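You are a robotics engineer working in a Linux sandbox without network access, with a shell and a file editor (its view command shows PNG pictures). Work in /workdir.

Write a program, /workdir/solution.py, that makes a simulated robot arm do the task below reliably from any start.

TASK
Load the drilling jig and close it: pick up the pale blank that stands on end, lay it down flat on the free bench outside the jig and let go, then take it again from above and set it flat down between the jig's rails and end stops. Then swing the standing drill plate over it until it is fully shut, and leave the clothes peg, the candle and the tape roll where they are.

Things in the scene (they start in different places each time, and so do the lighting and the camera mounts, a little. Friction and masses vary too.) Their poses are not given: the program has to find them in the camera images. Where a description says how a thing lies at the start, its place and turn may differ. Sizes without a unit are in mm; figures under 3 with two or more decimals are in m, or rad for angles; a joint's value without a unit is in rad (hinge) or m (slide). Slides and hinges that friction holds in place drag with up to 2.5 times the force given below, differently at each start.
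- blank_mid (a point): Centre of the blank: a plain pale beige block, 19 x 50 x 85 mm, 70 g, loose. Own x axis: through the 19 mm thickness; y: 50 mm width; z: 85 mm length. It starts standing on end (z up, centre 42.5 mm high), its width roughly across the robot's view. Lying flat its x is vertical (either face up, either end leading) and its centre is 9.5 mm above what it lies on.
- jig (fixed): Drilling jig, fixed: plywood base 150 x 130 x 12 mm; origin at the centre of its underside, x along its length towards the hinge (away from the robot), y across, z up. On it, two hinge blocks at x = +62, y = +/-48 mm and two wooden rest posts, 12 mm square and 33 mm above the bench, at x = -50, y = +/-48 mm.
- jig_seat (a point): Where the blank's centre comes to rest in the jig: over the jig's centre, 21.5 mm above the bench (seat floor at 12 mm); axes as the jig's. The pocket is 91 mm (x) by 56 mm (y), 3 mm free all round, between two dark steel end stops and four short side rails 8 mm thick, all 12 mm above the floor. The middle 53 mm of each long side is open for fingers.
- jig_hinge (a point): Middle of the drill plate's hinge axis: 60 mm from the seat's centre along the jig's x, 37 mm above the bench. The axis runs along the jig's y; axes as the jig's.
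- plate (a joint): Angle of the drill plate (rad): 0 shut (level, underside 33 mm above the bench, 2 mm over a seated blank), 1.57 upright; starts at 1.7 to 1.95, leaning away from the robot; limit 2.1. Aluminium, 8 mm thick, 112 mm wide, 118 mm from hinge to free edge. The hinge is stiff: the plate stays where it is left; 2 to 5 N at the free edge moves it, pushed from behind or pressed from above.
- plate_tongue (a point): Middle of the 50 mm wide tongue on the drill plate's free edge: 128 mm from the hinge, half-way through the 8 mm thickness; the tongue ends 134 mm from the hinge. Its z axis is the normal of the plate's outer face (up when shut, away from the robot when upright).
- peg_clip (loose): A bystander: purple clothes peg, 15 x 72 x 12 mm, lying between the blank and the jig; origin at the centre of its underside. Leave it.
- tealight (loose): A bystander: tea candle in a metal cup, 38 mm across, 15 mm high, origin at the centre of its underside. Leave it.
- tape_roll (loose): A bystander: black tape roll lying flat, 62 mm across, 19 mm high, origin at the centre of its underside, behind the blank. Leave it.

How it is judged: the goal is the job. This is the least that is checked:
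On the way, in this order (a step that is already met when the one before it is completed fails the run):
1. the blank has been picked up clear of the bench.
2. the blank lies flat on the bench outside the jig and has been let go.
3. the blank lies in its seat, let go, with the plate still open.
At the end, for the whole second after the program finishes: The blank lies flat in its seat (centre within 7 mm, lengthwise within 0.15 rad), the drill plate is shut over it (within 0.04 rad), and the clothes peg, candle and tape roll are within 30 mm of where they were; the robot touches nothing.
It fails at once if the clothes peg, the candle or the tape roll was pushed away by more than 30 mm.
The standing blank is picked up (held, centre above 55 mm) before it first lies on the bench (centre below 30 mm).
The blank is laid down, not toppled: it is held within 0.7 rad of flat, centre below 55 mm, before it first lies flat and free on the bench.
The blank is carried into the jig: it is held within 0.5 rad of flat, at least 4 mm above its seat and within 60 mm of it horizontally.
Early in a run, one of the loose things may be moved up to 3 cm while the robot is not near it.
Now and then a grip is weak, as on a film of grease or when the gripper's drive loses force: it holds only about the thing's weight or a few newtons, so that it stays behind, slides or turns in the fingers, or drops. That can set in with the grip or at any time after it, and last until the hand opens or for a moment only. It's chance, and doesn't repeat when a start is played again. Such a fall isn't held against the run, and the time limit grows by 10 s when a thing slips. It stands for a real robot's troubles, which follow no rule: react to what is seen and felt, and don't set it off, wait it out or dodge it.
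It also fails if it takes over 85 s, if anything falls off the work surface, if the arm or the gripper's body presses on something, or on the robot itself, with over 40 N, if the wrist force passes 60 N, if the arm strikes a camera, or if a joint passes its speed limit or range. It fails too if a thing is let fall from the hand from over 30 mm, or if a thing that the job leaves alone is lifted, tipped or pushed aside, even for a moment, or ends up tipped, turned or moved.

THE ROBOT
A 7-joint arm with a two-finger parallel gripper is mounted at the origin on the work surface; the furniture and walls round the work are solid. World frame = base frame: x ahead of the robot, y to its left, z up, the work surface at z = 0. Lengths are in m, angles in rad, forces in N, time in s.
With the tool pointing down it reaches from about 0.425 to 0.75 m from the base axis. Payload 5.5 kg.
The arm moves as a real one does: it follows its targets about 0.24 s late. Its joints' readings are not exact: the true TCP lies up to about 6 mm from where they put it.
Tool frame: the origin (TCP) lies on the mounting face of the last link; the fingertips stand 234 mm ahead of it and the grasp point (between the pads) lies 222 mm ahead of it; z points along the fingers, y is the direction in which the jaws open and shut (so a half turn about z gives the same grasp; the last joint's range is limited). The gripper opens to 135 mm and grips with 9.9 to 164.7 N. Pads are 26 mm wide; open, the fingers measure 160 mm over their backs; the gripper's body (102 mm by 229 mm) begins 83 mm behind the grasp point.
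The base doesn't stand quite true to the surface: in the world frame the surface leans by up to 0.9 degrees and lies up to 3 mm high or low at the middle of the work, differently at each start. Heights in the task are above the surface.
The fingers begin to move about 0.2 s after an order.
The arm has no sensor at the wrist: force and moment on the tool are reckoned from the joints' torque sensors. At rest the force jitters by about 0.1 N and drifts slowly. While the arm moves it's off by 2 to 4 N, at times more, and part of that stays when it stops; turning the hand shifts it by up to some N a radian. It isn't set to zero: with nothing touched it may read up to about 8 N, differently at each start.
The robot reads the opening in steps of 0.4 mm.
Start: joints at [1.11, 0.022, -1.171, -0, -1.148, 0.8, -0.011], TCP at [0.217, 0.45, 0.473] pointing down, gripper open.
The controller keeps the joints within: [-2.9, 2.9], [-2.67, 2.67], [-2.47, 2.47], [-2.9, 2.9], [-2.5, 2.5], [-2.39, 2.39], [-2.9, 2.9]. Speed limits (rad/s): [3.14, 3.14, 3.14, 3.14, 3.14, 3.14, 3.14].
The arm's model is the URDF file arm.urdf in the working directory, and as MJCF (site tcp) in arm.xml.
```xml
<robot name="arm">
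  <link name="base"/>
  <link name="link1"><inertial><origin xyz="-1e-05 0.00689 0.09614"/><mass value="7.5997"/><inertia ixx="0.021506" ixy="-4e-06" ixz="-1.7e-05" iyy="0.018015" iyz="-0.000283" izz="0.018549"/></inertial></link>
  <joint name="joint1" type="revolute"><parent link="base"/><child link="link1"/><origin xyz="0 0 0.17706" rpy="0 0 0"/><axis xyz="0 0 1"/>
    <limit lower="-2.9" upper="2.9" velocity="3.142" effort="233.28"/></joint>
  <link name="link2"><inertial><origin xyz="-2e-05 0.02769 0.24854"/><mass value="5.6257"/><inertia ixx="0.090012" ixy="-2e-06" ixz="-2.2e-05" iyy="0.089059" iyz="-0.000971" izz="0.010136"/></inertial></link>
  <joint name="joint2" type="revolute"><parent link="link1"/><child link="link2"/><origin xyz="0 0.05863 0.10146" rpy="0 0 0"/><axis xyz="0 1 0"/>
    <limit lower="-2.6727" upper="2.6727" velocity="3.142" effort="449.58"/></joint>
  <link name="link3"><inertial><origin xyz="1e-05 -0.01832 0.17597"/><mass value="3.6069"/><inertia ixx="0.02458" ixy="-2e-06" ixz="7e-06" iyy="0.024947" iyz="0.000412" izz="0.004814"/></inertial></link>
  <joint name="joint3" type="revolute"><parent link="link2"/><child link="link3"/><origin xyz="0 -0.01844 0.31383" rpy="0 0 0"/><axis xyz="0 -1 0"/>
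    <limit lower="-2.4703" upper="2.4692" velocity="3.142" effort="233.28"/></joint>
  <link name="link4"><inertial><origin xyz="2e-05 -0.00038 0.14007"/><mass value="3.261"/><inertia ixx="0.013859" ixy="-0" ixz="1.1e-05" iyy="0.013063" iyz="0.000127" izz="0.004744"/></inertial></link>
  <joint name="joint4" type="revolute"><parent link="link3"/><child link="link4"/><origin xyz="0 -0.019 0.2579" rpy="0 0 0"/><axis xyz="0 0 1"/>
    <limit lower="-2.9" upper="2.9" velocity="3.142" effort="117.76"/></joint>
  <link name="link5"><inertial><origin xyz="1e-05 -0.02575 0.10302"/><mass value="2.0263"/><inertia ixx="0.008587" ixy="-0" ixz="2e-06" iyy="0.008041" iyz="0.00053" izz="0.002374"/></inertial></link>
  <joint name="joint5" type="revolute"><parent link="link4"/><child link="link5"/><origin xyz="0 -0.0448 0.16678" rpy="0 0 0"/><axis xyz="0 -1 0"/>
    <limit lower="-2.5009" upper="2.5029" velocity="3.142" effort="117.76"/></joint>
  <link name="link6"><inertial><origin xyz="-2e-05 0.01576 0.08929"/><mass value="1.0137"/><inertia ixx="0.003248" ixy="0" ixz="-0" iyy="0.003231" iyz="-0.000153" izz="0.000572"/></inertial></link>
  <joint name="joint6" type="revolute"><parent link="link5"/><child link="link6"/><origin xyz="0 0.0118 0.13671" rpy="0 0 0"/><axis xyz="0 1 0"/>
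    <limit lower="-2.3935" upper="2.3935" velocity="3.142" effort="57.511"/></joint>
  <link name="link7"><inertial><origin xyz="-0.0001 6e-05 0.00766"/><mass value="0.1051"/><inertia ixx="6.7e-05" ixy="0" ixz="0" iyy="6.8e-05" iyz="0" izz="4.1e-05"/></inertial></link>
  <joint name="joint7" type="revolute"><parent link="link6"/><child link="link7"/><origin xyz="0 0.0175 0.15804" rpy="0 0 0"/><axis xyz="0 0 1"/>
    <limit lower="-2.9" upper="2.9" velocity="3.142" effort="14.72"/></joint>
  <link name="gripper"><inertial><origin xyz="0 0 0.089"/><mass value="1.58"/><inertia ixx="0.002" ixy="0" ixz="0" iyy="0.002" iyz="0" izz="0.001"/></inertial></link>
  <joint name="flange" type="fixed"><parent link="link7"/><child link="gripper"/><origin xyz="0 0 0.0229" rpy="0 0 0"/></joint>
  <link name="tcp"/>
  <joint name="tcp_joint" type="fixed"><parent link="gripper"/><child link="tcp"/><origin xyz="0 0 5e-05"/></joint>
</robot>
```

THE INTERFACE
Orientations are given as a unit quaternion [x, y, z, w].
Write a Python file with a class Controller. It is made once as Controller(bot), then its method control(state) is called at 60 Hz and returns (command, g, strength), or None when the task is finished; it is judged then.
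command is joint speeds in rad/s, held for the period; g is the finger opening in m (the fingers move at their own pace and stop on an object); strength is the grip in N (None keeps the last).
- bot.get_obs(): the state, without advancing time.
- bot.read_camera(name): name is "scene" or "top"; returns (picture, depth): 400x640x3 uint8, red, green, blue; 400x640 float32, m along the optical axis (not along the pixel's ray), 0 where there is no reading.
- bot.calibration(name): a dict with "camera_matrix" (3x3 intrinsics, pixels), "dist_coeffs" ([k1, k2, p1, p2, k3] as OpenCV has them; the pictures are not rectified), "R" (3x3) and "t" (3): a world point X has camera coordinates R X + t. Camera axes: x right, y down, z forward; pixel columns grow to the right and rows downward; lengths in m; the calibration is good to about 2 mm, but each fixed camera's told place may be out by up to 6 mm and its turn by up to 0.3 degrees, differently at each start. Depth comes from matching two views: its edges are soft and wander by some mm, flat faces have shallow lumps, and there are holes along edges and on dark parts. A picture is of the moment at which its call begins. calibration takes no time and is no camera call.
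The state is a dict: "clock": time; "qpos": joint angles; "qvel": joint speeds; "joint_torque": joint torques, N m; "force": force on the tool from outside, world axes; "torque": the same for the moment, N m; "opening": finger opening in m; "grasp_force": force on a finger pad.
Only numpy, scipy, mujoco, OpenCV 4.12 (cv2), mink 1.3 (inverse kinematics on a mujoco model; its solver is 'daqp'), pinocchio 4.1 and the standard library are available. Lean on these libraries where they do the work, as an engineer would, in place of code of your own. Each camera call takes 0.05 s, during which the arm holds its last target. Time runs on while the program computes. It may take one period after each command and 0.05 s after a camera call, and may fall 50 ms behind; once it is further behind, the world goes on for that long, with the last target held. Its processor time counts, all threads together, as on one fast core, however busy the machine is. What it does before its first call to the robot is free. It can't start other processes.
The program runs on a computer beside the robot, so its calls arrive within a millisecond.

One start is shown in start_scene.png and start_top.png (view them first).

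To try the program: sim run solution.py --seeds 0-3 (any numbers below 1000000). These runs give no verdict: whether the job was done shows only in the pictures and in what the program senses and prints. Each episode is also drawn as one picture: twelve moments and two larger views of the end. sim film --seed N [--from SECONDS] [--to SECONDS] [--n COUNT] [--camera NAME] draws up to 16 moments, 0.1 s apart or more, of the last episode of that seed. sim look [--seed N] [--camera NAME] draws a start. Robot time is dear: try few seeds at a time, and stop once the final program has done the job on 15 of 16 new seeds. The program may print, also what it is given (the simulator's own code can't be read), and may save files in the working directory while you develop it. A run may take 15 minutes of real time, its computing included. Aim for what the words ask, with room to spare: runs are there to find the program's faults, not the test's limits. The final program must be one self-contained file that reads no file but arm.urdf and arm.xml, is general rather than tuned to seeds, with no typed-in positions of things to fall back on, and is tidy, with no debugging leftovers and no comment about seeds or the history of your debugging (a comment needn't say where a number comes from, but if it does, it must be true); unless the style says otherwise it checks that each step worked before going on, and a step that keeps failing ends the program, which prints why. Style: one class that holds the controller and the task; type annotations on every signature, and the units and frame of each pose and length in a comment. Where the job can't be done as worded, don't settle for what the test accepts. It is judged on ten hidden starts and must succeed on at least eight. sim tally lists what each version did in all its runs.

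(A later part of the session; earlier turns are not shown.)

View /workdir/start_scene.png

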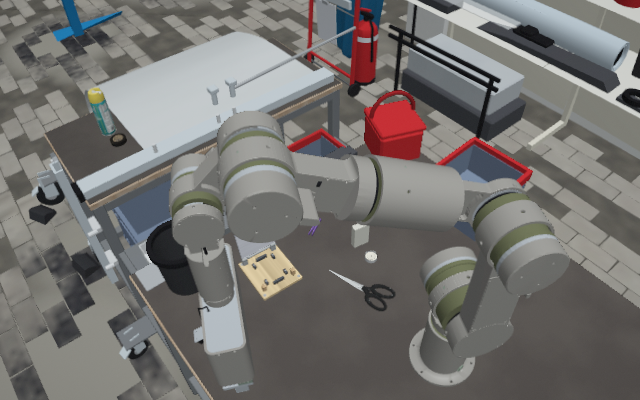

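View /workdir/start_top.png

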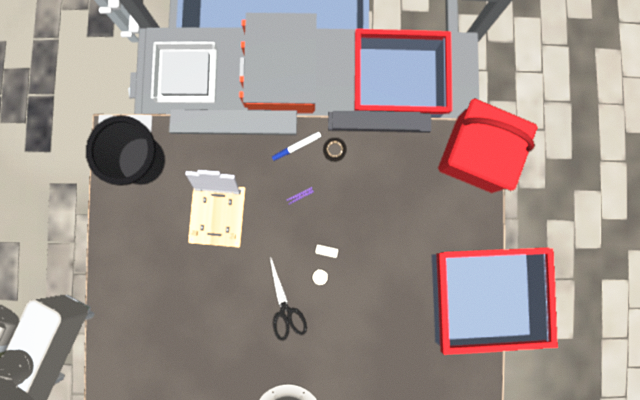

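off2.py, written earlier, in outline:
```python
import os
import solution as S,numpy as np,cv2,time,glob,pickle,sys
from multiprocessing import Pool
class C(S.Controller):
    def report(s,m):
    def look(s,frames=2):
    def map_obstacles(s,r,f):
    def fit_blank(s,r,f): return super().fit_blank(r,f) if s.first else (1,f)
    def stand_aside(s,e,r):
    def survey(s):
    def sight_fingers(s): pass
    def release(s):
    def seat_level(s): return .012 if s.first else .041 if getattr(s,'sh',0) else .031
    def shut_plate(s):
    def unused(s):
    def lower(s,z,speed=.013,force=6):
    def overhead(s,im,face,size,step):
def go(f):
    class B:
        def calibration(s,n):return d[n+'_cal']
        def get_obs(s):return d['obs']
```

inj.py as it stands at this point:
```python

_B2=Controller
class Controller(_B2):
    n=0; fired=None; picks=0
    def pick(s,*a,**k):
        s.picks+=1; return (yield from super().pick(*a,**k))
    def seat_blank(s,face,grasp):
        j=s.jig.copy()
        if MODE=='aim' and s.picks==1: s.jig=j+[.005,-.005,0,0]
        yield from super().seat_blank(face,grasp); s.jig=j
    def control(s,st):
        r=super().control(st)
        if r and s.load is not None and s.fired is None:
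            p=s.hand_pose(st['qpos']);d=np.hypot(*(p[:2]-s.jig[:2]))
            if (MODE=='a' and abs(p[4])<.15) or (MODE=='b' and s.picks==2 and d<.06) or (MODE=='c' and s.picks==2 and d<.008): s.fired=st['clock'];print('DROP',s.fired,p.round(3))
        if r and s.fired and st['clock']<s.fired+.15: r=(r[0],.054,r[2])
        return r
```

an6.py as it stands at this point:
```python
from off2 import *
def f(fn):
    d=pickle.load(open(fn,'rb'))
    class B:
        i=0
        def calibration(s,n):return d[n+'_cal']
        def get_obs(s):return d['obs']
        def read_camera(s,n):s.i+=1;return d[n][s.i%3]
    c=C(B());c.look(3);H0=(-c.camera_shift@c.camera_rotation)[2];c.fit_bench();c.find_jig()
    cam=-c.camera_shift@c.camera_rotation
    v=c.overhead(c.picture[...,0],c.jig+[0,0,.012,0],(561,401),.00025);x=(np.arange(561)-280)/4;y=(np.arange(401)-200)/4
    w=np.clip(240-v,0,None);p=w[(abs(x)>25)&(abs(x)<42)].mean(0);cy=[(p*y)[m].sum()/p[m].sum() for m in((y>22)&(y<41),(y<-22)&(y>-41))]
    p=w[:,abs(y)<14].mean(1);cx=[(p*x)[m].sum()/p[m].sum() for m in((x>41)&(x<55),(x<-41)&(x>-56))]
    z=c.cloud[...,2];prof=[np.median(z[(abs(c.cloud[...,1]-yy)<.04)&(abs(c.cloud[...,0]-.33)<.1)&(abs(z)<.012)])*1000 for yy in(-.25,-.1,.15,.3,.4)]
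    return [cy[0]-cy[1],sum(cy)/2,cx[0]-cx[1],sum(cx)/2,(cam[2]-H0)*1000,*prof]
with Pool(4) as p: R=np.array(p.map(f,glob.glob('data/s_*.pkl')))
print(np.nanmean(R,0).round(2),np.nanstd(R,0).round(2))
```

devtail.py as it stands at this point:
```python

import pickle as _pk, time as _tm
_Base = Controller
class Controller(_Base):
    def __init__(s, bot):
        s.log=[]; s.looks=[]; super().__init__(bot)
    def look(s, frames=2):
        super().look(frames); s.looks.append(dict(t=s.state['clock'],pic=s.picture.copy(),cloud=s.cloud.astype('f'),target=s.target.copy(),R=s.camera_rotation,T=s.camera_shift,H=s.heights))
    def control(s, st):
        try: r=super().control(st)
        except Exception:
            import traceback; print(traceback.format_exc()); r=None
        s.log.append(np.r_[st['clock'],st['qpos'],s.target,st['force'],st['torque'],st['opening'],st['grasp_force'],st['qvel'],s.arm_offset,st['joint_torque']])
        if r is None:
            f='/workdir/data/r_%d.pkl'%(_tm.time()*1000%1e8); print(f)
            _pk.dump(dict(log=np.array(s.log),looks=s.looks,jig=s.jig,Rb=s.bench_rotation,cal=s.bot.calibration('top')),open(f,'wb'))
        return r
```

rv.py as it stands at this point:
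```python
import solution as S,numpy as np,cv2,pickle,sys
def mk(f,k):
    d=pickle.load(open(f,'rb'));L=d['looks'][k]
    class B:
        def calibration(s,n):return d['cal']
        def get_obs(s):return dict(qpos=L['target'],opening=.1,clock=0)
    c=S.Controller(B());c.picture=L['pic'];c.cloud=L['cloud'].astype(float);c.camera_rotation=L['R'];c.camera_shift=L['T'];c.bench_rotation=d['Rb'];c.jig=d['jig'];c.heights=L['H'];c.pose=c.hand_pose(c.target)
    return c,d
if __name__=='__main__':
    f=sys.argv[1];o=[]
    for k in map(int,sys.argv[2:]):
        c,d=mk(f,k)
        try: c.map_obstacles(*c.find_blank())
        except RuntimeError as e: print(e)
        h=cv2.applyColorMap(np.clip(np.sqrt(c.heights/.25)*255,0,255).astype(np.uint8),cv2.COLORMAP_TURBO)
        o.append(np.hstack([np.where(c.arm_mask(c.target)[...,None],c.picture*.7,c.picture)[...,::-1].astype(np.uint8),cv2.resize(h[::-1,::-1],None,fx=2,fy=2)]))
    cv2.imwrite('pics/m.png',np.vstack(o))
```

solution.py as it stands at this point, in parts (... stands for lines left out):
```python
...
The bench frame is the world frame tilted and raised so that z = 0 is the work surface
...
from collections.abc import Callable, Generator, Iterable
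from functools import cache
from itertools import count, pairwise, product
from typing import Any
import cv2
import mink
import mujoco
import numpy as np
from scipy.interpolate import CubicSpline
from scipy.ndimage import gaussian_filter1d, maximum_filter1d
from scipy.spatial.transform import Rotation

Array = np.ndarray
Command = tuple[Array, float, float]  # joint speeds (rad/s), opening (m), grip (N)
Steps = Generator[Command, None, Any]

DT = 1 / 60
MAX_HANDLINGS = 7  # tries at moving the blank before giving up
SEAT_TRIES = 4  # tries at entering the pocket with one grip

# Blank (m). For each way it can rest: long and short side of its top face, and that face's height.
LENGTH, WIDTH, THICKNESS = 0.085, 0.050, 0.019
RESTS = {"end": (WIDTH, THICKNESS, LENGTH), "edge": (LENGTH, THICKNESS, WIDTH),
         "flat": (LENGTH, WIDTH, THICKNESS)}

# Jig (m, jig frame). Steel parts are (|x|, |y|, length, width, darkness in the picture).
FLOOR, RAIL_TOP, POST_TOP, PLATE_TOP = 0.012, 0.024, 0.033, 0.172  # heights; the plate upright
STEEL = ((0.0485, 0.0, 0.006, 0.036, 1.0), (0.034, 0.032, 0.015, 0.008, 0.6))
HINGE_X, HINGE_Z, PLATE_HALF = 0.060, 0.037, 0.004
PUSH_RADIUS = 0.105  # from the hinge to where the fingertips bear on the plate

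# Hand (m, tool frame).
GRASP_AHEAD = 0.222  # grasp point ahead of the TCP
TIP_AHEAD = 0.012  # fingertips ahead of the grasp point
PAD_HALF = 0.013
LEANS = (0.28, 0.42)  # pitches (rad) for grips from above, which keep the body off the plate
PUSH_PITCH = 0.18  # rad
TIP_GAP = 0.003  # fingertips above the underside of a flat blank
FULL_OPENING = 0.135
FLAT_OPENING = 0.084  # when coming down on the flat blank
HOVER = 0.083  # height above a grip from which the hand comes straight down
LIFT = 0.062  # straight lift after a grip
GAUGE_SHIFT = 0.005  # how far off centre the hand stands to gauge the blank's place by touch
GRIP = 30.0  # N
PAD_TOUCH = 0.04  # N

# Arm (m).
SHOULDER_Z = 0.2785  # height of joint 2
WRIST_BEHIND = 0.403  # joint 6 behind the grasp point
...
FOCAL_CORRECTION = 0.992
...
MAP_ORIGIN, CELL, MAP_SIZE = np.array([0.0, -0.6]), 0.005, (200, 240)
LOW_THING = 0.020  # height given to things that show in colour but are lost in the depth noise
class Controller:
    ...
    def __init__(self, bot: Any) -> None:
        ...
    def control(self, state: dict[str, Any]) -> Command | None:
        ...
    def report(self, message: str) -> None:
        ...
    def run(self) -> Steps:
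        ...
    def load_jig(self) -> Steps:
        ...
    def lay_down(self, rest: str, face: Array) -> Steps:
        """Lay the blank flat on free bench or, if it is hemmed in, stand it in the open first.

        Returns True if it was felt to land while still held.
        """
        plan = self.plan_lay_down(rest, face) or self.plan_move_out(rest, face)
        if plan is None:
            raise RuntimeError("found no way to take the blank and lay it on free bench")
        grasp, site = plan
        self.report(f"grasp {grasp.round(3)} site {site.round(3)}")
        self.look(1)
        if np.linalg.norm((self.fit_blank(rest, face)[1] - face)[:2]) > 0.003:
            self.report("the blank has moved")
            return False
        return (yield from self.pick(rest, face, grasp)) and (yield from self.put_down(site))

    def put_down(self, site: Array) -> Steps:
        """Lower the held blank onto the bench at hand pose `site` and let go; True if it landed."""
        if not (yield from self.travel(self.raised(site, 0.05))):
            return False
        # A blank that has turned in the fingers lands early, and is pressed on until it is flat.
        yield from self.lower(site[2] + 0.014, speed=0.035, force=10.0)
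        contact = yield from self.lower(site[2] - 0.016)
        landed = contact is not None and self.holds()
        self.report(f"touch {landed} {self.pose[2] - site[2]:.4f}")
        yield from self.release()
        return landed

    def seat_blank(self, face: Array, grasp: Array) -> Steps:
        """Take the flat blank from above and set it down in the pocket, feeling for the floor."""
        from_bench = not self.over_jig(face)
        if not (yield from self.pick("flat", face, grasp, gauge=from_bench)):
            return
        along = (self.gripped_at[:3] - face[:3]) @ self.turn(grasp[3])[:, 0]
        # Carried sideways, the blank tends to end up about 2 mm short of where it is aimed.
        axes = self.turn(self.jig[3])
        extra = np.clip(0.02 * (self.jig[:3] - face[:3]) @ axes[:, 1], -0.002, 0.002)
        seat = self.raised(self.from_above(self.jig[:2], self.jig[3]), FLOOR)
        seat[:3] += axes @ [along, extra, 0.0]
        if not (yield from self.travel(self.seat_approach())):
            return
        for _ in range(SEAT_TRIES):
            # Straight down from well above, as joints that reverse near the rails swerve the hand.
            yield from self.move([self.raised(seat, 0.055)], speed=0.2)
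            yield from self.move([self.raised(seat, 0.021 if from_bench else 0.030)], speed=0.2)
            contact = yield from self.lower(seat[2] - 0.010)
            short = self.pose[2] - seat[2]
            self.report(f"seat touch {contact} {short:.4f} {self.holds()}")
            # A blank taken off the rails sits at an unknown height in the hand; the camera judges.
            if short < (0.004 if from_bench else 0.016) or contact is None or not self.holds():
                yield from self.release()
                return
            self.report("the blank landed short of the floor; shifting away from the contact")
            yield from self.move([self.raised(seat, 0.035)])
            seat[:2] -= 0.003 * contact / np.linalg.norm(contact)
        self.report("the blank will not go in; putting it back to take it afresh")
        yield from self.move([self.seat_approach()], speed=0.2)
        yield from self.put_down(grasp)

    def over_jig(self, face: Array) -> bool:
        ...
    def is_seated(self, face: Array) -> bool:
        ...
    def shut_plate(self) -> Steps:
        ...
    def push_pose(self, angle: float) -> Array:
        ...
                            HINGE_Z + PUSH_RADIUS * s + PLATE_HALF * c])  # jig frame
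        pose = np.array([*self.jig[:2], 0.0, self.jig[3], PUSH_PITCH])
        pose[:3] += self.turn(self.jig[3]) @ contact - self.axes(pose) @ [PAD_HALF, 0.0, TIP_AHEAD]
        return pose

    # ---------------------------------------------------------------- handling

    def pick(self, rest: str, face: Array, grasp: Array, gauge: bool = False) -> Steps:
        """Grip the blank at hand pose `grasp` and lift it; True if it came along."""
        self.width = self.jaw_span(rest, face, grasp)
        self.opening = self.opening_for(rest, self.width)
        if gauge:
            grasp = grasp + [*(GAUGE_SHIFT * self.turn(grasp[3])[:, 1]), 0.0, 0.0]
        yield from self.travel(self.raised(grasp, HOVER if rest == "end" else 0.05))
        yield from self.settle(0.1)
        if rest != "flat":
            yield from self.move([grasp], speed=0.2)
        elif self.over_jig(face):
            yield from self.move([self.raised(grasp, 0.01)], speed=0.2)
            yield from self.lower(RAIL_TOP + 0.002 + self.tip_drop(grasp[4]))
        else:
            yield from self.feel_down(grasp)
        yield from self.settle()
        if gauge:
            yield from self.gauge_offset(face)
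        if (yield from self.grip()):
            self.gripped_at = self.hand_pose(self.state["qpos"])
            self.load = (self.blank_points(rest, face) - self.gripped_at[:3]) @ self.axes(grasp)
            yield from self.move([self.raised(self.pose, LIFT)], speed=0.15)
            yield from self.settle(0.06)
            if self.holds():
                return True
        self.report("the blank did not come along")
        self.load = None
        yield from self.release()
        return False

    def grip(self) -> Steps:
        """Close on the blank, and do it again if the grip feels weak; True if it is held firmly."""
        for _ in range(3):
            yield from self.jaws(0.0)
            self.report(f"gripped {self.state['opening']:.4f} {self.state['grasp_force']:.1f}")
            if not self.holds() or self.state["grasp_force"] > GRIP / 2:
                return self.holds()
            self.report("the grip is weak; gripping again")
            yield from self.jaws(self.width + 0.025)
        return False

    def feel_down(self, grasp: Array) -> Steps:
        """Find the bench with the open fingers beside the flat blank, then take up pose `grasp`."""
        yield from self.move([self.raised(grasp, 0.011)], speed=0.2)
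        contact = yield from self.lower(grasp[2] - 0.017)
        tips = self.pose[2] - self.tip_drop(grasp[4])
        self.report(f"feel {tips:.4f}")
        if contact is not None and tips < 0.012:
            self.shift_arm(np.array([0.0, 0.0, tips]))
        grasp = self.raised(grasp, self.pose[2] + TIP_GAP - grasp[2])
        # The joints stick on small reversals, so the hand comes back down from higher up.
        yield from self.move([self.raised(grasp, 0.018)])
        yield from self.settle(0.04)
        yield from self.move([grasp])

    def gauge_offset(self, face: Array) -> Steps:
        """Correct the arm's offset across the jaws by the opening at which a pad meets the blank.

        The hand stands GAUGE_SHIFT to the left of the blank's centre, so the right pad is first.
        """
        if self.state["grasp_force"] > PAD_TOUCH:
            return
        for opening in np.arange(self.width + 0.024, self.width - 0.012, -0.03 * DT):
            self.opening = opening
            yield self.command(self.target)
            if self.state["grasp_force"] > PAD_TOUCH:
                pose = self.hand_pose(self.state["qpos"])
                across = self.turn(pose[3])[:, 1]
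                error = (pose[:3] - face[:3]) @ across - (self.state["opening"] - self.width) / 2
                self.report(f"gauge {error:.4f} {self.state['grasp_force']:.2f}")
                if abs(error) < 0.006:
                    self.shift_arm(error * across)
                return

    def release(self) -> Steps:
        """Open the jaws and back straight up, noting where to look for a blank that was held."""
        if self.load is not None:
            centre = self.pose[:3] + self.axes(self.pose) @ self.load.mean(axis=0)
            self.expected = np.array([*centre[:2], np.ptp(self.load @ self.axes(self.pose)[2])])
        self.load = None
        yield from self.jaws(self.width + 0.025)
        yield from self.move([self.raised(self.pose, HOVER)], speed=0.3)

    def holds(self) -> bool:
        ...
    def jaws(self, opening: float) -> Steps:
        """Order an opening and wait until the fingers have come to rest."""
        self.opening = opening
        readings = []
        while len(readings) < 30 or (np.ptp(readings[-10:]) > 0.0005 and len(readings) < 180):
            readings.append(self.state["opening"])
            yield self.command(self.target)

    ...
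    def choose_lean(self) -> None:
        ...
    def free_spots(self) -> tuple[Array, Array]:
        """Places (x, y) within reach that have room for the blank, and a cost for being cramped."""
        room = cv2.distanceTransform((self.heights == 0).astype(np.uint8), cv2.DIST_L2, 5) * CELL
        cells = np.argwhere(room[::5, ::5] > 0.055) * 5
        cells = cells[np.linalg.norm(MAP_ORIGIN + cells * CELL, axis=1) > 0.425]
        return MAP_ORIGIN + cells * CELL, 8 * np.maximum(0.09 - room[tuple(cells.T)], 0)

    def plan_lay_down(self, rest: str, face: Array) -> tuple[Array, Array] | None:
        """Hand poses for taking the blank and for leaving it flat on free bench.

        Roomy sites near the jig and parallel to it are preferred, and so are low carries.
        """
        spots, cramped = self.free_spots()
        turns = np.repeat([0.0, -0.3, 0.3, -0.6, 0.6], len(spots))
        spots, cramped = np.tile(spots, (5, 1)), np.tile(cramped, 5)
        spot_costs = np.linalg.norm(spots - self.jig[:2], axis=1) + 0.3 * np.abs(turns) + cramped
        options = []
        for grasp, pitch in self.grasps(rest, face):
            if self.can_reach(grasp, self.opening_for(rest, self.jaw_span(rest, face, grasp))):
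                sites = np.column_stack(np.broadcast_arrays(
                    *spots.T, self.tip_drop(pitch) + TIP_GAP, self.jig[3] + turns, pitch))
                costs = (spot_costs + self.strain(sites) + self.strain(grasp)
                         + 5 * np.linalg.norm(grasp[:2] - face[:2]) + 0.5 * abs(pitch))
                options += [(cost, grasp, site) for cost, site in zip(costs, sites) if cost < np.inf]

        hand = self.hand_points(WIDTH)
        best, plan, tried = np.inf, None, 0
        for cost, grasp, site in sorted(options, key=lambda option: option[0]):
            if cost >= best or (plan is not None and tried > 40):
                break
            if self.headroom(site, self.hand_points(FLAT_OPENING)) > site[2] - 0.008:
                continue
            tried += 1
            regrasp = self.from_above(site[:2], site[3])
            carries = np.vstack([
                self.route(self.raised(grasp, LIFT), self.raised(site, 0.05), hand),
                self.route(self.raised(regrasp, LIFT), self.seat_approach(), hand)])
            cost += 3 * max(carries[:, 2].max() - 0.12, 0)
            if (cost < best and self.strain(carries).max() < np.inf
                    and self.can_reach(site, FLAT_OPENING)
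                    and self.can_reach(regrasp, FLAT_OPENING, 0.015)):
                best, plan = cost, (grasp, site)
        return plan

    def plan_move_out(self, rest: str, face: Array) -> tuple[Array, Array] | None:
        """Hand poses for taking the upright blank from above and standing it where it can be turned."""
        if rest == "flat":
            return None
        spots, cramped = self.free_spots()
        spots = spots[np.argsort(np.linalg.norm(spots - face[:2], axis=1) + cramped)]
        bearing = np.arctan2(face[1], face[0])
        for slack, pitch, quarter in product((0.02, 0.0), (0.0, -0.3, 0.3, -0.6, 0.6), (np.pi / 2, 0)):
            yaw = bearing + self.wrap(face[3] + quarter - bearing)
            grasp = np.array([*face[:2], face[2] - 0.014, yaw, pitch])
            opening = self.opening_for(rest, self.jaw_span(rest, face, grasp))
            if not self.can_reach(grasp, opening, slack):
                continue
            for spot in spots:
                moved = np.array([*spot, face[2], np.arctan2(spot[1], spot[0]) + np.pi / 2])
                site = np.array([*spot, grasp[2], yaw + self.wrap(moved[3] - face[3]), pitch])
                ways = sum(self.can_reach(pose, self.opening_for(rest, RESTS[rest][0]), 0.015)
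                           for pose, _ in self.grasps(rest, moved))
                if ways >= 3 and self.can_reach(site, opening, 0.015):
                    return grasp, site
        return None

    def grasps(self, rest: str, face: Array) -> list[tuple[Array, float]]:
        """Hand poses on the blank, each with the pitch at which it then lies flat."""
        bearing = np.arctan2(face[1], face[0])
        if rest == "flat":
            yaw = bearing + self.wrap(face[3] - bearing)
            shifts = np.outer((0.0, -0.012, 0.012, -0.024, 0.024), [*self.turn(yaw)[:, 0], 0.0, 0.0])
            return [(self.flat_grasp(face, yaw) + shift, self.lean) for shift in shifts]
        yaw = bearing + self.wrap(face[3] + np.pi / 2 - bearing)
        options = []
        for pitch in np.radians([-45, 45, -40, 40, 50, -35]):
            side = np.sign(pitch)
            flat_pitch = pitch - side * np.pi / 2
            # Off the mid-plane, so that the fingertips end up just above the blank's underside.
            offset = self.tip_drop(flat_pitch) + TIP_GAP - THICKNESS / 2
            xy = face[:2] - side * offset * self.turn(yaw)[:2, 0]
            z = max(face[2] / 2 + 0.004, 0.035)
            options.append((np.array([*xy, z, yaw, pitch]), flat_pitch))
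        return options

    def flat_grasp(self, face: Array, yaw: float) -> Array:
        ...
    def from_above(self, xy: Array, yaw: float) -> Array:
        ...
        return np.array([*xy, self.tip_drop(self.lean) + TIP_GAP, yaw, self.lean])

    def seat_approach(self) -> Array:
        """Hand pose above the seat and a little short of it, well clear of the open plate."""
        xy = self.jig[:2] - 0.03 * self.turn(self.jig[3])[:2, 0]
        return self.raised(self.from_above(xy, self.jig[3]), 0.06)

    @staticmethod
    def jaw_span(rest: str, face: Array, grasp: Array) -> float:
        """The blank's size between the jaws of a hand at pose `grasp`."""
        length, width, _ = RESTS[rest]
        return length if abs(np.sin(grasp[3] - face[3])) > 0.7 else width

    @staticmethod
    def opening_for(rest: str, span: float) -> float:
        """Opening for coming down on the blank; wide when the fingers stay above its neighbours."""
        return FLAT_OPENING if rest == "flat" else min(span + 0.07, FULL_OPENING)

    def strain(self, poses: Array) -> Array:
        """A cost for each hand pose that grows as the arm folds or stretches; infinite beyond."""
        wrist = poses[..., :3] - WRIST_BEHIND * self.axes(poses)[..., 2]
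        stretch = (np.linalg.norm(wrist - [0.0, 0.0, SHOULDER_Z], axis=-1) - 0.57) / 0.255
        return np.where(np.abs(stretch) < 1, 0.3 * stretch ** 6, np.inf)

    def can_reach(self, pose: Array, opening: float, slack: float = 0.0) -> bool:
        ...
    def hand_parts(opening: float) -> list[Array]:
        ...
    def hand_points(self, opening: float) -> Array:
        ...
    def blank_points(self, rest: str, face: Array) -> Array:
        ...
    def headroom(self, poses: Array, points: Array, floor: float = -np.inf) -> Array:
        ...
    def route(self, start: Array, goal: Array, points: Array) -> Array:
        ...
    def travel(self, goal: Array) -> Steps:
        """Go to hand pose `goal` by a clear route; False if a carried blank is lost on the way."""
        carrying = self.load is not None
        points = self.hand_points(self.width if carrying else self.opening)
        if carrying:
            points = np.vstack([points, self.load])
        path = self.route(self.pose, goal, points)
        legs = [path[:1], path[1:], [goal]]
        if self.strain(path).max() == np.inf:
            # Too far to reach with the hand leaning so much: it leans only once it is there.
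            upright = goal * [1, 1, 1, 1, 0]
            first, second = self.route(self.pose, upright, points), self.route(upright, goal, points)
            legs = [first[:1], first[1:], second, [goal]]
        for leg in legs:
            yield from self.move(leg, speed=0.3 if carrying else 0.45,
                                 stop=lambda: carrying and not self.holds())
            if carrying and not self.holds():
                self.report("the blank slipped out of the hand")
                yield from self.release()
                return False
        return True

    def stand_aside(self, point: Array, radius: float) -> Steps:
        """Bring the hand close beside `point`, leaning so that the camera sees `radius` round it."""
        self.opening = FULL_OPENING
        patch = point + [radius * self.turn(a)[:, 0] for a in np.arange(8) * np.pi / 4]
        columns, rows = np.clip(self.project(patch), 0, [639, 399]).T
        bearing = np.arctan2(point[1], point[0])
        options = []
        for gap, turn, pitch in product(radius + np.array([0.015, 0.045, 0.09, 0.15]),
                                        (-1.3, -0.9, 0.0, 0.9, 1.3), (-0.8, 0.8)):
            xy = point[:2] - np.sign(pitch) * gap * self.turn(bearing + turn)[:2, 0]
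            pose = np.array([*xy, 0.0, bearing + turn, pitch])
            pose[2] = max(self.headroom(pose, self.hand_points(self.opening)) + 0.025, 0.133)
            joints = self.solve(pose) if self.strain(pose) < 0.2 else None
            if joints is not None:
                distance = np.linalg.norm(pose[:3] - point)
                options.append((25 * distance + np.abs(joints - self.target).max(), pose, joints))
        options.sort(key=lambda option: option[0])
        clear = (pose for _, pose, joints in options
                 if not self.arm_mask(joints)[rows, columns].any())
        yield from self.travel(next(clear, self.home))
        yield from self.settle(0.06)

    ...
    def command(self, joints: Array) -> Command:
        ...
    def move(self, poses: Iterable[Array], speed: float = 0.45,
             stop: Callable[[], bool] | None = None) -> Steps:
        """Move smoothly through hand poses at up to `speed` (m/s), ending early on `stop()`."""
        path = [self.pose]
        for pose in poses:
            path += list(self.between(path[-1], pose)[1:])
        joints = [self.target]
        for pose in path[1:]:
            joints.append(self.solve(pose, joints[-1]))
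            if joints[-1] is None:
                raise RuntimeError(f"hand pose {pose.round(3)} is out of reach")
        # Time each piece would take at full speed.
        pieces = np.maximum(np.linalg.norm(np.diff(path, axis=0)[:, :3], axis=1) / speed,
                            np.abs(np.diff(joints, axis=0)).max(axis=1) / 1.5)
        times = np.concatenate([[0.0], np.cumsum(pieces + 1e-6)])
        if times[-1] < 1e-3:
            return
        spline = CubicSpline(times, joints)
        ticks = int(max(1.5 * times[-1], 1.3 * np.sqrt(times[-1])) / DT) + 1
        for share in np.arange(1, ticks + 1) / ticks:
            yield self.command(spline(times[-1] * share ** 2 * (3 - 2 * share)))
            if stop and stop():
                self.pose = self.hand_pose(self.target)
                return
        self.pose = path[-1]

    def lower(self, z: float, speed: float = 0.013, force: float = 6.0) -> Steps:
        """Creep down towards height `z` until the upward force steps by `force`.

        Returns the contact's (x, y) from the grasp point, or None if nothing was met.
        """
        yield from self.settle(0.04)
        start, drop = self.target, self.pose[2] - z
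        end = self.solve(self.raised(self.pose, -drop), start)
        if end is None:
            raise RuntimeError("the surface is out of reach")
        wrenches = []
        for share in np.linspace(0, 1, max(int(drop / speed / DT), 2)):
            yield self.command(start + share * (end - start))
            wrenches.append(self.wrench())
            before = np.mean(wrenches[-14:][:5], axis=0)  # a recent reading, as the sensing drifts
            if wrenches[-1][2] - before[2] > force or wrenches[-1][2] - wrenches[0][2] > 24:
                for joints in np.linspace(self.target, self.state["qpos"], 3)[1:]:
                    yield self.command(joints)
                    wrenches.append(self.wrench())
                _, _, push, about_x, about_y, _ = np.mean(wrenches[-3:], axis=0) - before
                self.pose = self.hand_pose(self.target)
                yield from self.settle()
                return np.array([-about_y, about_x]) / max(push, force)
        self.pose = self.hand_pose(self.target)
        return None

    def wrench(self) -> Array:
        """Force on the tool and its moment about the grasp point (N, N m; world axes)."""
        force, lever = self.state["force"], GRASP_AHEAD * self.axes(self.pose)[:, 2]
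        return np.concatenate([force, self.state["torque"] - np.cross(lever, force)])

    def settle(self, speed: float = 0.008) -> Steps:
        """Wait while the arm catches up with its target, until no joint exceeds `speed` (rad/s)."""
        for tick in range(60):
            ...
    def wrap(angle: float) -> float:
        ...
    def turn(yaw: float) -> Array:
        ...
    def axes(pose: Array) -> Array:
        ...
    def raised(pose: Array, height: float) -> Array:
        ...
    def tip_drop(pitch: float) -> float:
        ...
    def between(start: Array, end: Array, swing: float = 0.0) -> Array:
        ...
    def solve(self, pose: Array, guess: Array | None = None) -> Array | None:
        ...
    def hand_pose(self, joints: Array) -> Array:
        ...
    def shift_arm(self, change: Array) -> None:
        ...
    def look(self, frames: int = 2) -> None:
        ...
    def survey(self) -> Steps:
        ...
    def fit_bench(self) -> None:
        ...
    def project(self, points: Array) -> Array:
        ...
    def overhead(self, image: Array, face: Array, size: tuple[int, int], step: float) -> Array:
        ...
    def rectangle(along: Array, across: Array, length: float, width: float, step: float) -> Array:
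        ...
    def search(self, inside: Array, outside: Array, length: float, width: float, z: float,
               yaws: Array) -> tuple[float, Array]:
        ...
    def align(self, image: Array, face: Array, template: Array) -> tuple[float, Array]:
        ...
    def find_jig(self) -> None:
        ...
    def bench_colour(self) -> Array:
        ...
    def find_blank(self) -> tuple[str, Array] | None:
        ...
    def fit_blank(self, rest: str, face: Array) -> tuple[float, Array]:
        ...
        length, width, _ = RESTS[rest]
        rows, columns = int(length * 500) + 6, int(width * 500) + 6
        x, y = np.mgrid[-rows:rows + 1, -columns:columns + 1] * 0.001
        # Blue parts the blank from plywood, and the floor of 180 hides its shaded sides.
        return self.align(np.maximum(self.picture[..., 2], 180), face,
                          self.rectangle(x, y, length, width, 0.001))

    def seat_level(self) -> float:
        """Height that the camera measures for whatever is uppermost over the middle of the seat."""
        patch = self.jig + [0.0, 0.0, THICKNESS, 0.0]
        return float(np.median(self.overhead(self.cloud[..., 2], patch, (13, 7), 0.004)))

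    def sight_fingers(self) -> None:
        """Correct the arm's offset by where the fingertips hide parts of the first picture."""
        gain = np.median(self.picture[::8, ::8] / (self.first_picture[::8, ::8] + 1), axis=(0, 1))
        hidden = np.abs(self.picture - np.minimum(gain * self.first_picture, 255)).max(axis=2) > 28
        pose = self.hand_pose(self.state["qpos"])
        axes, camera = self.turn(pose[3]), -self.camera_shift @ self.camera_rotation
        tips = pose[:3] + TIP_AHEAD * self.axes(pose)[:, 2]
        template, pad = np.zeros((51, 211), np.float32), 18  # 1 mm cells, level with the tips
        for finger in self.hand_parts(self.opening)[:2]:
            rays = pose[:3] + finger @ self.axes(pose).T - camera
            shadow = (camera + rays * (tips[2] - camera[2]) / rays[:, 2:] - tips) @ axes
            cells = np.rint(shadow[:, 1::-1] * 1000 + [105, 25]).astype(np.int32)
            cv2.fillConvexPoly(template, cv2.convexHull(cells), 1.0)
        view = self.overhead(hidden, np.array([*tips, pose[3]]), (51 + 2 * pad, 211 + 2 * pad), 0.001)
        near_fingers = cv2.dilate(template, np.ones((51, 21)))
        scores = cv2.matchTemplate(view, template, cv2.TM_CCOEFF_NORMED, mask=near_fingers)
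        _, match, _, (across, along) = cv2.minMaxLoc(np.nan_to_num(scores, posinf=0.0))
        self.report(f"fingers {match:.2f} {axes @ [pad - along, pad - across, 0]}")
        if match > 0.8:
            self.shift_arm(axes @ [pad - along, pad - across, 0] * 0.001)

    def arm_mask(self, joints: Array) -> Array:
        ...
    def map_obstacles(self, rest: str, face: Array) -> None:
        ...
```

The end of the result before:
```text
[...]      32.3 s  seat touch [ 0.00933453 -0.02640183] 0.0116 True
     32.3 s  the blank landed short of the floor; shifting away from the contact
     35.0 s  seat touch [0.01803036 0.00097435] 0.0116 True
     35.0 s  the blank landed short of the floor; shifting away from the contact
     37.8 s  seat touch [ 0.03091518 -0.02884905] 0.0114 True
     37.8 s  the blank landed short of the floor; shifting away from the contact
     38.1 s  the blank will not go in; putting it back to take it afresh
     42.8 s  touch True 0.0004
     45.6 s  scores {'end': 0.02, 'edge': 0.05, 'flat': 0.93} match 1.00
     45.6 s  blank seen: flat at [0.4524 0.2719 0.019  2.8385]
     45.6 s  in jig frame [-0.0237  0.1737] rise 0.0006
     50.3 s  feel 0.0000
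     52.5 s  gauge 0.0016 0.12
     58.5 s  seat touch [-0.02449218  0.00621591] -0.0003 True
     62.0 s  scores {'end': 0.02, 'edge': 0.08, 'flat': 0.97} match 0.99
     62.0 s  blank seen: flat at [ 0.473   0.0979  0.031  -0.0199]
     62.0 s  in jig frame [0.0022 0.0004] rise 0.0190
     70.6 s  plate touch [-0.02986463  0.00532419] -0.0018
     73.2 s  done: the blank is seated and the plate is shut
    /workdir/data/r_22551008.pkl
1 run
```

```bash
cd /workdir; python3 - <<'E'
s=open('solution.py').read()
def rep(a,b):
    global s
    assert s.count(a)==1,a
    s=s.replace(a,b)
def block(a,b,new):
    global s
    i=s.index(a);j=s.index(b,i);s=s[:i]+new+s[j:]
block("    def plan_move_out(","    def grasps(",'''    def plan_move_out(self, rest: str, face: Array) -> Plan | None:
        """How to take a hemmed-in blank from above and set it down in the open, resting as it is."""
        spots, cramped = self.free_spots()
        spots = spots[np.argsort(np.linalg.norm(spots - face[:2], axis=1) + cramped)]
        found = self.tight_grasp(rest, face)
        if found is None:
            return None
        grasp, opening = found
        flat = rest == "flat"
        z = self.tip_drop(grasp[4]) + TIP_GAP if flat else grasp[2]
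        for spot in spots:
            yaw = self.jig[3] if flat else np.arctan2(spot[1], spot[0]) + np.pi / 2
            turn = self.wrap(yaw - face[3])
            xy = spot + self.turn(turn)[:2, :2] @ (grasp[:2] - face[:2])
            site = np.array([*xy, z, grasp[3] + turn, grasp[4]])
            next_grasps = self.grasps(rest, np.array([*spot, face[2], yaw]))
            ways = sum(self.can_reach(pose, OPENINGS[rest], 0.015) for pose, _ in next_grasps)
            if ways >= 3 and self.can_reach(site, opening + 0.01, 0.01):
                return grasp, opening, site
        return None

    def tight_grasp(self, rest: str, face: Array) -> tuple[Array, float] | None:
        """A hand pose and opening that fit in among the blank's neighbours, either way across it."""
        flat, bearing = rest == "flat", np.arctan2(face[1], face[0])
        pitches = (0.0, 0.3, -0.3) if flat else (0.0, -0.3, 0.3, -0.6, 0.6)
        shifts = (0.0, -0.012, 0.012, -0.03, 0.03) if flat else (0.0,)
        for slack, shift, pitch, quarter in product((0.02, 0.0), shifts, pitches, (np.pi / 2, 0.0)):
            yaw = bearing + self.wrap(face[3] + quarter - bearing)
            grasp = np.array([*face[:2], face[2] - 0.014, yaw, pitch])
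            grasp[:3] += shift * self.turn(yaw)[:, 0]
            span = self.jaw_span(rest, face, grasp)
            if flat:
                grasp[2] = self.flat_grasp(face, yaw)[2]
            if abs(shift) > 0.02 and span == LENGTH:
                continue
            # Beside a flat blank the fingers may use half of the map's margin.
            opening = span + 0.018 if flat else min(span + 0.06, FULL_OPENING)
            if self.can_reach(grasp, opening - 0.01 * flat, slack):
                return grasp, opening
        return None

''')
block("    @staticmethod\n    def opening_for(","    def strain(","")
rep("def plan_lay_down(self, rest: str, face: Array) -> tuple[Array, Array] | None:\n        \"\"\"Hand poses for taking the blank and for leaving it flat on free bench.","def plan_lay_down(self, rest: str, face: Array) -> Plan | None:\n        \"\"\"How to take the blank and leave it flat on free bench.")
rep("self.can_reach(grasp, self.opening_for(rest, self.jaw_span(rest, face, grasp)))","self.can_reach(grasp, OPENINGS[rest])")
rep("best, plan = cost, (grasp, site)","best, plan = cost, (grasp, OPENINGS[rest], site)")
rep("        grasp, site = plan","        grasp, opening, site = plan")
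rep("return (yield from self.pick(rest, face, grasp)) and (yield from self.put_down(site))","picked = yield from self.pick(rest, face, grasp, opening)\n        return picked and (yield from self.put_down(site))")
rep('self.pick("flat", face, grasp, gauge=from_bench)','self.pick("flat", face, grasp, FLAT_OPENING, gauge=from_bench)')
rep("def pick(self, rest: str, face: Array, grasp: Array, gauge: bool = False) -> Steps:","def pick(self, rest: str, face: Array, grasp: Array, opening: float,\n             gauge: bool = False) -> Steps:")
rep("self.opening = self.opening_for(rest, self.width)","self.opening = opening")
rep("Steps = Generator","Plan = tuple[Array, float, Array]  # hand pose to grip at, opening (m), hand pose to let go at\nSteps = Generator")
rep("FLAT_OPENING = 0.084  # when coming down on the flat blank","FLAT_OPENING = 0.084\nOPENINGS = {\"end\": 0.12, \"edge\": FULL_OPENING, \"flat\": FLAT_OPENING}  # coming down on the blank")
rep("self.lower(RAIL_TOP + 0.002 + self.tip_drop(grasp[4]))","self.lower(self.level(face) - 0.013 + self.tip_drop(grasp[4]))")
block("    def seat_level(","    def sight_fingers(",'''    def level(self, face: Array) -> float:
        """Height that the camera measures round the middle of a face."""
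        return float(np.median(self.overhead(self.cloud[..., 2], face, (13, 7), 0.004)))

    def seat_level(self) -> float:
        """Measured height of whatever is uppermost over the seat."""
        return self.level(self.jig + [0.0, 0.0, THICKNESS, 0.0])

''')
rep("FLOOR, RAIL_TOP, POST_TOP, PLATE_TOP = 0.012, 0.024, 0.033, 0.172","FLOOR, POST_TOP, PLATE_TOP = 0.012, 0.033, 0.172")
rep("if match > 0.8:","if match > 0.9:")
rep("GAUGE_SHIFT = 0.005","GAUGE_SHIFT = 0.006")
rep("seat[:2] -= 0.003 *","seat[:2] -= 0.0035 *")
# losing the blank stops every motion
block("        for leg in legs:","    def stand_aside(",'''        for leg in legs:
            yield from self.move(leg, speed=0.3 if carrying else 0.45)

''')
rep('"""Go to hand pose `goal` by a clear route; False if a carried blank is lost on the way."""','"""Go to hand pose `goal` by a clear route."""')
rep('''        if not (yield from self.travel(self.raised(site, 0.05))):
            return False
''','''        yield from self.travel(self.raised(site, 0.05))
''')
rep('''        if not (yield from self.travel(self.seat_approach())):
            return
''','''        yield from self.travel(self.seat_approach())
''')
rep('''ending early on `stop()`."""
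        path''','''ending early on `stop()`.

        Like `lower`, it halts when a carried blank is lost, until `release` has been called.
        """
        if self.lost():
            return
        path''')
rep('''            if stop and stop():
                self.pose = self.hand_pose(self.target)
                return
''','''            if self.lost() or (stop and stop()):
                yield from self.halt()
                return
''')
block("        yield from self.settle(0.04)\n        start, drop","    def wrench(",'''        yield from self.settle(0.04)
        start, drop = self.target, self.pose[2] - z
        if self.lost() or drop <= 0:
            return None
        end = self.solve(self.raised(self.pose, -drop), start)
        if end is None:
            raise RuntimeError("the surface is out of reach")
        wrenches = []
        for share in np.linspace(0, 1, max(int(drop / speed / DT), 2)):
            yield self.command(start + share * (end - start))
            wrenches.append(self.wrench())
            before = np.mean(wrenches[-14:][:5], axis=0)  # a recent reading, as the sensing drifts
            if wrenches[-1][2] - before[2] > force or wrenches[-1][2] - wrenches[0][2] > 24:
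                yield from self.halt()
                _, _, push, about_x, about_y, _ = (wrenches[-1] + self.wrench()) / 2 - before
                yield from self.settle()
                return np.array([-about_y, about_x]) / max(push, force)
            if self.lost():
                break
        self.pose = self.hand_pose(self.target)
        return None

    def halt(self) -> Steps:
        """Take the target back to where the lagging arm is now."""
        gap = np.abs(self.target - self.state["qpos"]).max()
        for joints in np.linspace(self.target, self.state["qpos"], 3 + int(gap / 0.03))[1:]:
            yield self.command(joints)
        self.pose = self.hand_pose(self.target)

''')
rep('''        if self.load is not None:
            centre =''','''        if self.lost():
            self.report("the blank slipped out of the hand")
        if self.load is not None:
            centre =''')
rep("    def jaws(",'''    def lost(self) -> bool:
        return self.load is not None and not self.holds()

    def jaws(''')
rep('''        self.report("the blank did not come along")
        self.load = None
''','''        self.report("the blank did not come along")
        self.load = None
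''')
open('solution.py','w').write(s)
E
grep -n "RAIL_TOP" solution.py; python3 - <<'E'
from rv import *
c,d=mk('data/r_22355693.pkl',-1);c.opening=.135;r,f=c.find_blank();c.map_obstacles(r,f);print(c.plan_lay_down(r,f),c.plan_move_out(r,f))
E
sed -i "s/abs(p\[4\])<.15/abs(p[4])<.15 and s.picks==1/" inj.py
for m in a:7,5 b:13; do (cat solution.py devtail.py inj.py; echo "MODE='${m%:*}'") > t_${m%:*}.py; sim run t_${m%:*}.py --seeds ${m#*:} | grep -vE "printed|plate seen|gripped 0.049. 30|fingers 0.9|scores"; done
```

```text
  0.0 s  scores {'end': 0.0, 'edge': 0.09, 'flat': 0.93} match 0.97
None (array([0.43089574, 0.09336865, 0.01812529, 1.67696436, 0.        ]), 0.10300000000000001, array([0.4988594 , 0.01305433, 0.015     , 1.47560295, 0.        ]))
seed 7: stopped at 85.23 s: the program stopped with an error, or used up its computing time (85.23 s, 6.39 s of it while the program computed)
  peaks (forces smoothed over 0.04 s; joint_speed as a share of its limit): {'wrist_N': 24.25, 'joint_speed': 0.47}
    Traceback (most recent call last):
      File "/workdir/t_a.py", line 1017, in control
        r=super().control(st)
      File "/workdir/t_a.py", line 1004, in control
        _pk.dump(dict(log=np.array(s.log),looks=s.looks,jig=s.jig,Rb=s.bench_rotation,cal=s.bot.calibration('top')),open(f,'wb'))
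        ~~~~~~~~^^^^^^^^^^^^^^^^^^^^^^^^^^^^^^^^^^^^^^^^^^^^^^^^^^^^^^^^^^^^^^^^^^^^^^^^^^^^^^^^^^^^^^^^^^^^^^^^^^^^^^^^^^^^^^^^^
    OSError: [Errno 27] File too large
      0.0 s  jig [ 0.5027  0.1974  0.012  -0.0952] match 0.96
      4.3 s  blank seen: end at [ 0.5202 -0.1508  0.085   1.8892]
      4.3 s  grasp [ 0.51  -0.154  0.046  0.318  0.785] site [ 0.325  0.275  0.021 -0.095 -0.785]
    DROP 12.1583 [0.484 0.056 0.101 0.154 0.144]
     13.4 s  touch False 0.0755
     13.4 s  the blank slipped out of the hand
     16.5 s  fingers 0.87 [ 2.06947071 -0.84693033  0.        ]
     16.5 s  blank seen: edge at [0.4362 0.1003 0.05   0.1896]
     16.5 s  grasp [0.438 0.089 0.035 1.76  0.873] site [ 0.325  0.275  0.021 -0.095 -0.698]
     21.6 s  gripped 0.0846 30.0
     28.6 s  touch True 0.0017
     31.5 s  blank seen: flat at [0.3146 0.2772 0.019  1.4868]
     31.5 s  in jig frame [-0.1949  0.0615] rise 0.0011
     31.5 s  grasp [0.315 0.277 0.018 1.487 0.28 ] site [ 0.5    0.025  0.018 -0.095  0.28 ]
     36.4 s  feel 0.0038
     38.4 s  gripped 0.0497 22.4
     39.2 s  the blank did not come along
     42.3 s  blank seen: flat at [0.3144 0.2772 0.019  1.4988]
     42.3 s  grasp [0.314 0.277 0.018 1.499 0.28 ] site [ 0.5    0.025  0.018 -0.095  0.28 ]
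     47.3 s  feel 0.0000
     49.3 s  gripped 0.0497 29.9
     55.1 s  touch True 0.0003
     58.1 s  blank seen: flat at [ 0.5025  0.0281  0.019  -0.0957]
     58.1 s  in jig frame [ 0.0159 -0.1686] rise 0.0014
     63.3 s  feel -0.0001
     65.5 s  gauge 0.0014 0.10
     71.4 s  seat touch [-0.00201456  0.01177329] 0.0012 True
     74.5 s  blank seen: flat at [ 0.5025  0.2008  0.031  -0.0875]
     74.5 s  in jig frame [-0.0005  0.0033] rise 0.0187
     82.8 s  plate touch [-0.018621    0.00614048] 0.0003
     85.1 s  done: the blank is seated and the plate is shut
    /workdir/data/r_22701680.pkl
seed 5: ran (62.74 s, 4.66 s of it while the program computed)
  peaks (forces smoothed over 0.04 s; joint_speed as a share of its limit): {'wrist_N': 26.72, 'joint_speed': 0.47}
      0.0 s  jig [ 0.3952  0.2393  0.012  -0.0751] match 0.96
      4.1 s  blank seen: end at [ 0.4183 -0.1094  0.085   1.499 ]
      4.1 s  grasp [ 0.429 -0.11   0.046 -0.072 -0.785] site [ 0.25   0.375  0.021 -0.075  0.785]
    DROP 10.925 [ 0.38   0.096  0.119 -0.075 -0.144]
     12.3 s  touch False 0.0787
     12.3 s  the blank slipped out of the hand
     15.7 s  blank seen: flat at [0.3243 0.1086 0.019  2.8879]
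     15.7 s  grasp [0.324 0.109 0.018 1.317 0.3  ] site [ 0.4   -0.15   0.018  1.496  0.3  ]
     23.4 s  feel 0.0002
     25.3 s  gripped 0.0846 30.0
     30.8 s  touch True 0.0011
     33.5 s  blank seen: flat at [ 0.3979 -0.1501  0.019  -0.068 ]
     33.5 s  in jig frame [ 0.0319 -0.3881] rise -0.0006
     38.9 s  feel 0.0010
     41.0 s  gauge 0.0007 0.06
     47.9 s  seat touch [0.01077621 0.01432374] 0.0010 True
     50.9 s  blank seen: flat at [ 0.3963  0.2392  0.031  -0.0744]
     50.9 s  in jig frame [0.0011 0.    ] rise 0.0189
     59.1 s  plate touch [-0.01867212 -0.00824389] -0.0000
     61.3 s  done: the blank is seated and the plate is shut
    /workdir/data/r_22678334.pkl
seed 5 drawn, picture: /workdir/pics/film_75_5.png
seed 7 drawn, picture: /workdir/pics/film_75_7.png
2 run
seed 13: ran (32.43 s, 3.28 s of it while the program computed)
  peaks (forces smoothed over 0.04 s; joint_speed as a share of its limit): {'wrist_N': 15.4, 'joint_speed': 0.45}
      0.0 s  jig [ 0.575   0.2095  0.012  -0.0837] match 0.97
      4.1 s  blank seen: end at [ 0.425  -0.1824  0.085   2.0492]
      4.1 s  grasp [ 0.435 -0.177  0.046  0.478 -0.785] site [ 0.425  0.35   0.021 -0.084  0.785]
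     15.0 s  touch True 0.0035
     17.3 s  blank seen: flat at [ 0.428   0.3489  0.019  -0.0858]
     17.3 s  in jig frame [-0.1581  0.1267] rise 0.0008
     21.7 s  feel 0.0021
     23.7 s  gauge -0.0000 0.05
    DROP 26.2417 [ 0.525  0.241  0.083 -0.089  0.416]
     26.9 s  seat touch None 0.0517 False
     26.9 s  the blank slipped out of the hand
     30.1 s  blank seen: flat at [0.5566 0.217  0.031  2.8314]
     30.1 s  in jig frame [-0.0189  0.006 ] rise 0.0218
    Stopped at 30.1 s: found no way to take the blank and lay it on free bench
    /workdir/data/r_22739812.pkl
seed 13 drawn, picture: /workdir/pics/film_76_13.png
1 run
```

```bash
cd /workdir; python3 - <<'E'
s=open('solution.py').read()
def rep(a,b):
    global s
    assert s.count(a)==1,a
    s=s.replace(a,b)
rep("        for grasp, pitch in self.grasps(rest, face):\n            if self.can_reach(grasp, OPENINGS","        # Held by its ends, the blank is parallel to the jig when the hand is square to it.\n        squares = (-np.pi / 2, np.pi / 2) if rest == \"edge\" else (0.0,)\n        for (grasp, pitch), square in product(self.grasps(rest, face), squares):\n            if self.can_reach(grasp, OPENINGS")
rep("self.jig[3] + turns, pitch))","self.jig[3] + turns + square, pitch))")
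rep("regrasp = self.from_above(site[:2], site[3])","askew = self.wrap(site[3] + squares[0] - self.jig[3])\n            regrasp = self.from_above(site[:2], self.jig[3] + askew)")
rep("self.hand_points(FLAT_OPENING)) > site[2]","self.hand_points(OPENINGS[rest])) > site[2]")
rep("and self.can_reach(site, FLAT_OPENING)","and self.can_reach(site, OPENINGS[rest])")
rep("        pitches = (0.0, 0.3, -0.3) if flat else (0.0, -0.3, 0.3, -0.6, 0.6)\n","        pitches = (0.0, -0.3, 0.3, -0.6, 0.6)\n")
rep('''                grasp[2] = self.flat_grasp(face, yaw)[2]
''','''                grasp[2] = self.flat_grasp(face, yaw)[2] + self.tip_drop(pitch) - self.tip_drop(self.lean)
''')
rep("> GRIP / 2:","> 0.85 * GRIP:")
open('solution.py','w').write(s)
E
sed -i "s/pic=s.picture.copy(),cloud=s.cloud.astype('f')/pic=s.picture.astype('f2'),cloud=s.cloud.astype('f2')/" devtail.py; sed -i "s/c.picture=L\['pic'\]/c.picture=L['pic'].astype('f')/" rv.py
cat > fz2.py <<'E'
from off2 import *
def f(fn):
    d=pickle.load(open(fn,'rb'))
    class B:
        i=0
        def calibration(s,n):return d[n+'_cal']
        def get_obs(s):return d['obs']
        def read_camera(s,n):s.i+=1;return d[n][s.i%3]
    c=C(B());c.rng=None;c.msg=[];c.look(3);c.fit_bench();c.find_jig();r,fa=c.find_blank();c.map_obstacles(r,fa);c.choose_lean();c.opening=.135
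    rng=np.random.default_rng(int(fn[-9:-4]));out=[];g,_,site=c.plan_lay_down(r,fa) or c.plan_move_out(r,fa)
    for k in range(12):
        if k<6: P=c.route(c.raised(g,.06),c.raised(site,.05),c.hand_points(.05));xy=P[rng.integers(len(P)),:2]+rng.normal(0,.025,2);yaw=rng.uniform(-.6,.6)
        elif k<9: xy=c.jig[:2]+c.turn(c.jig[3])[:2,:2]@[rng.uniform(-.1,.0),rng.uniform(-.02,.08)];yaw=c.jig[3]+rng.normal(0,.2)
        else: xy=c.jig[:2]+rng.normal(0,.005,2);yaw=c.jig[3]+rng.normal(0,.1)
        rest='edge' if k==0 else 'flat';F=np.array([*xy,S.RESTS[rest][2],yaw]);t=time.process_time()
        p=c.plan_lay_down(rest,F) or c.plan_move_out(rest,F);out.append((k//3,p is not None,time.process_time()-t))
    return out
with Pool(4) as p: R=np.array(sum(p.map(f,glob.glob('data/s_*.pkl')),[]),float)
for k in range(4):print(k,R[R[:,0]==k,1].mean(),R[R[:,0]==k,2].max())
E
export OMP_NUM_THREADS=1 OPENBLAS_NUM_THREADS=1; python3 fz2.py; python3 - <<'E'
from rv import *
c,d=mk('data/r_22739812.pkl',-1);c.opening=.135;c.lean=.42;r,f=c.find_blank();c.map_obstacles(r,f);print(c.plan_lay_down(r,f),c.plan_move_out(r,f))
E
```

```text
0 0.8777777777777778 0.150930215999999
1 0.9111111111111111 0.08879815699999938
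2 0.9777777777777777 0.10249112899999879
3 1.0 0.08882593800000116
  0.0 s  scores {'end': 0.01, 'edge': 0.4, 'flat': 0.94} match 0.96
None (array([ 0.54519636,  0.22069323,  0.05724438, -0.31015907,  0.6       ]), 0.068, array([ 0.38804205,  0.2510037 ,  0.02024438, -0.08373949,  0.6       ]))
```

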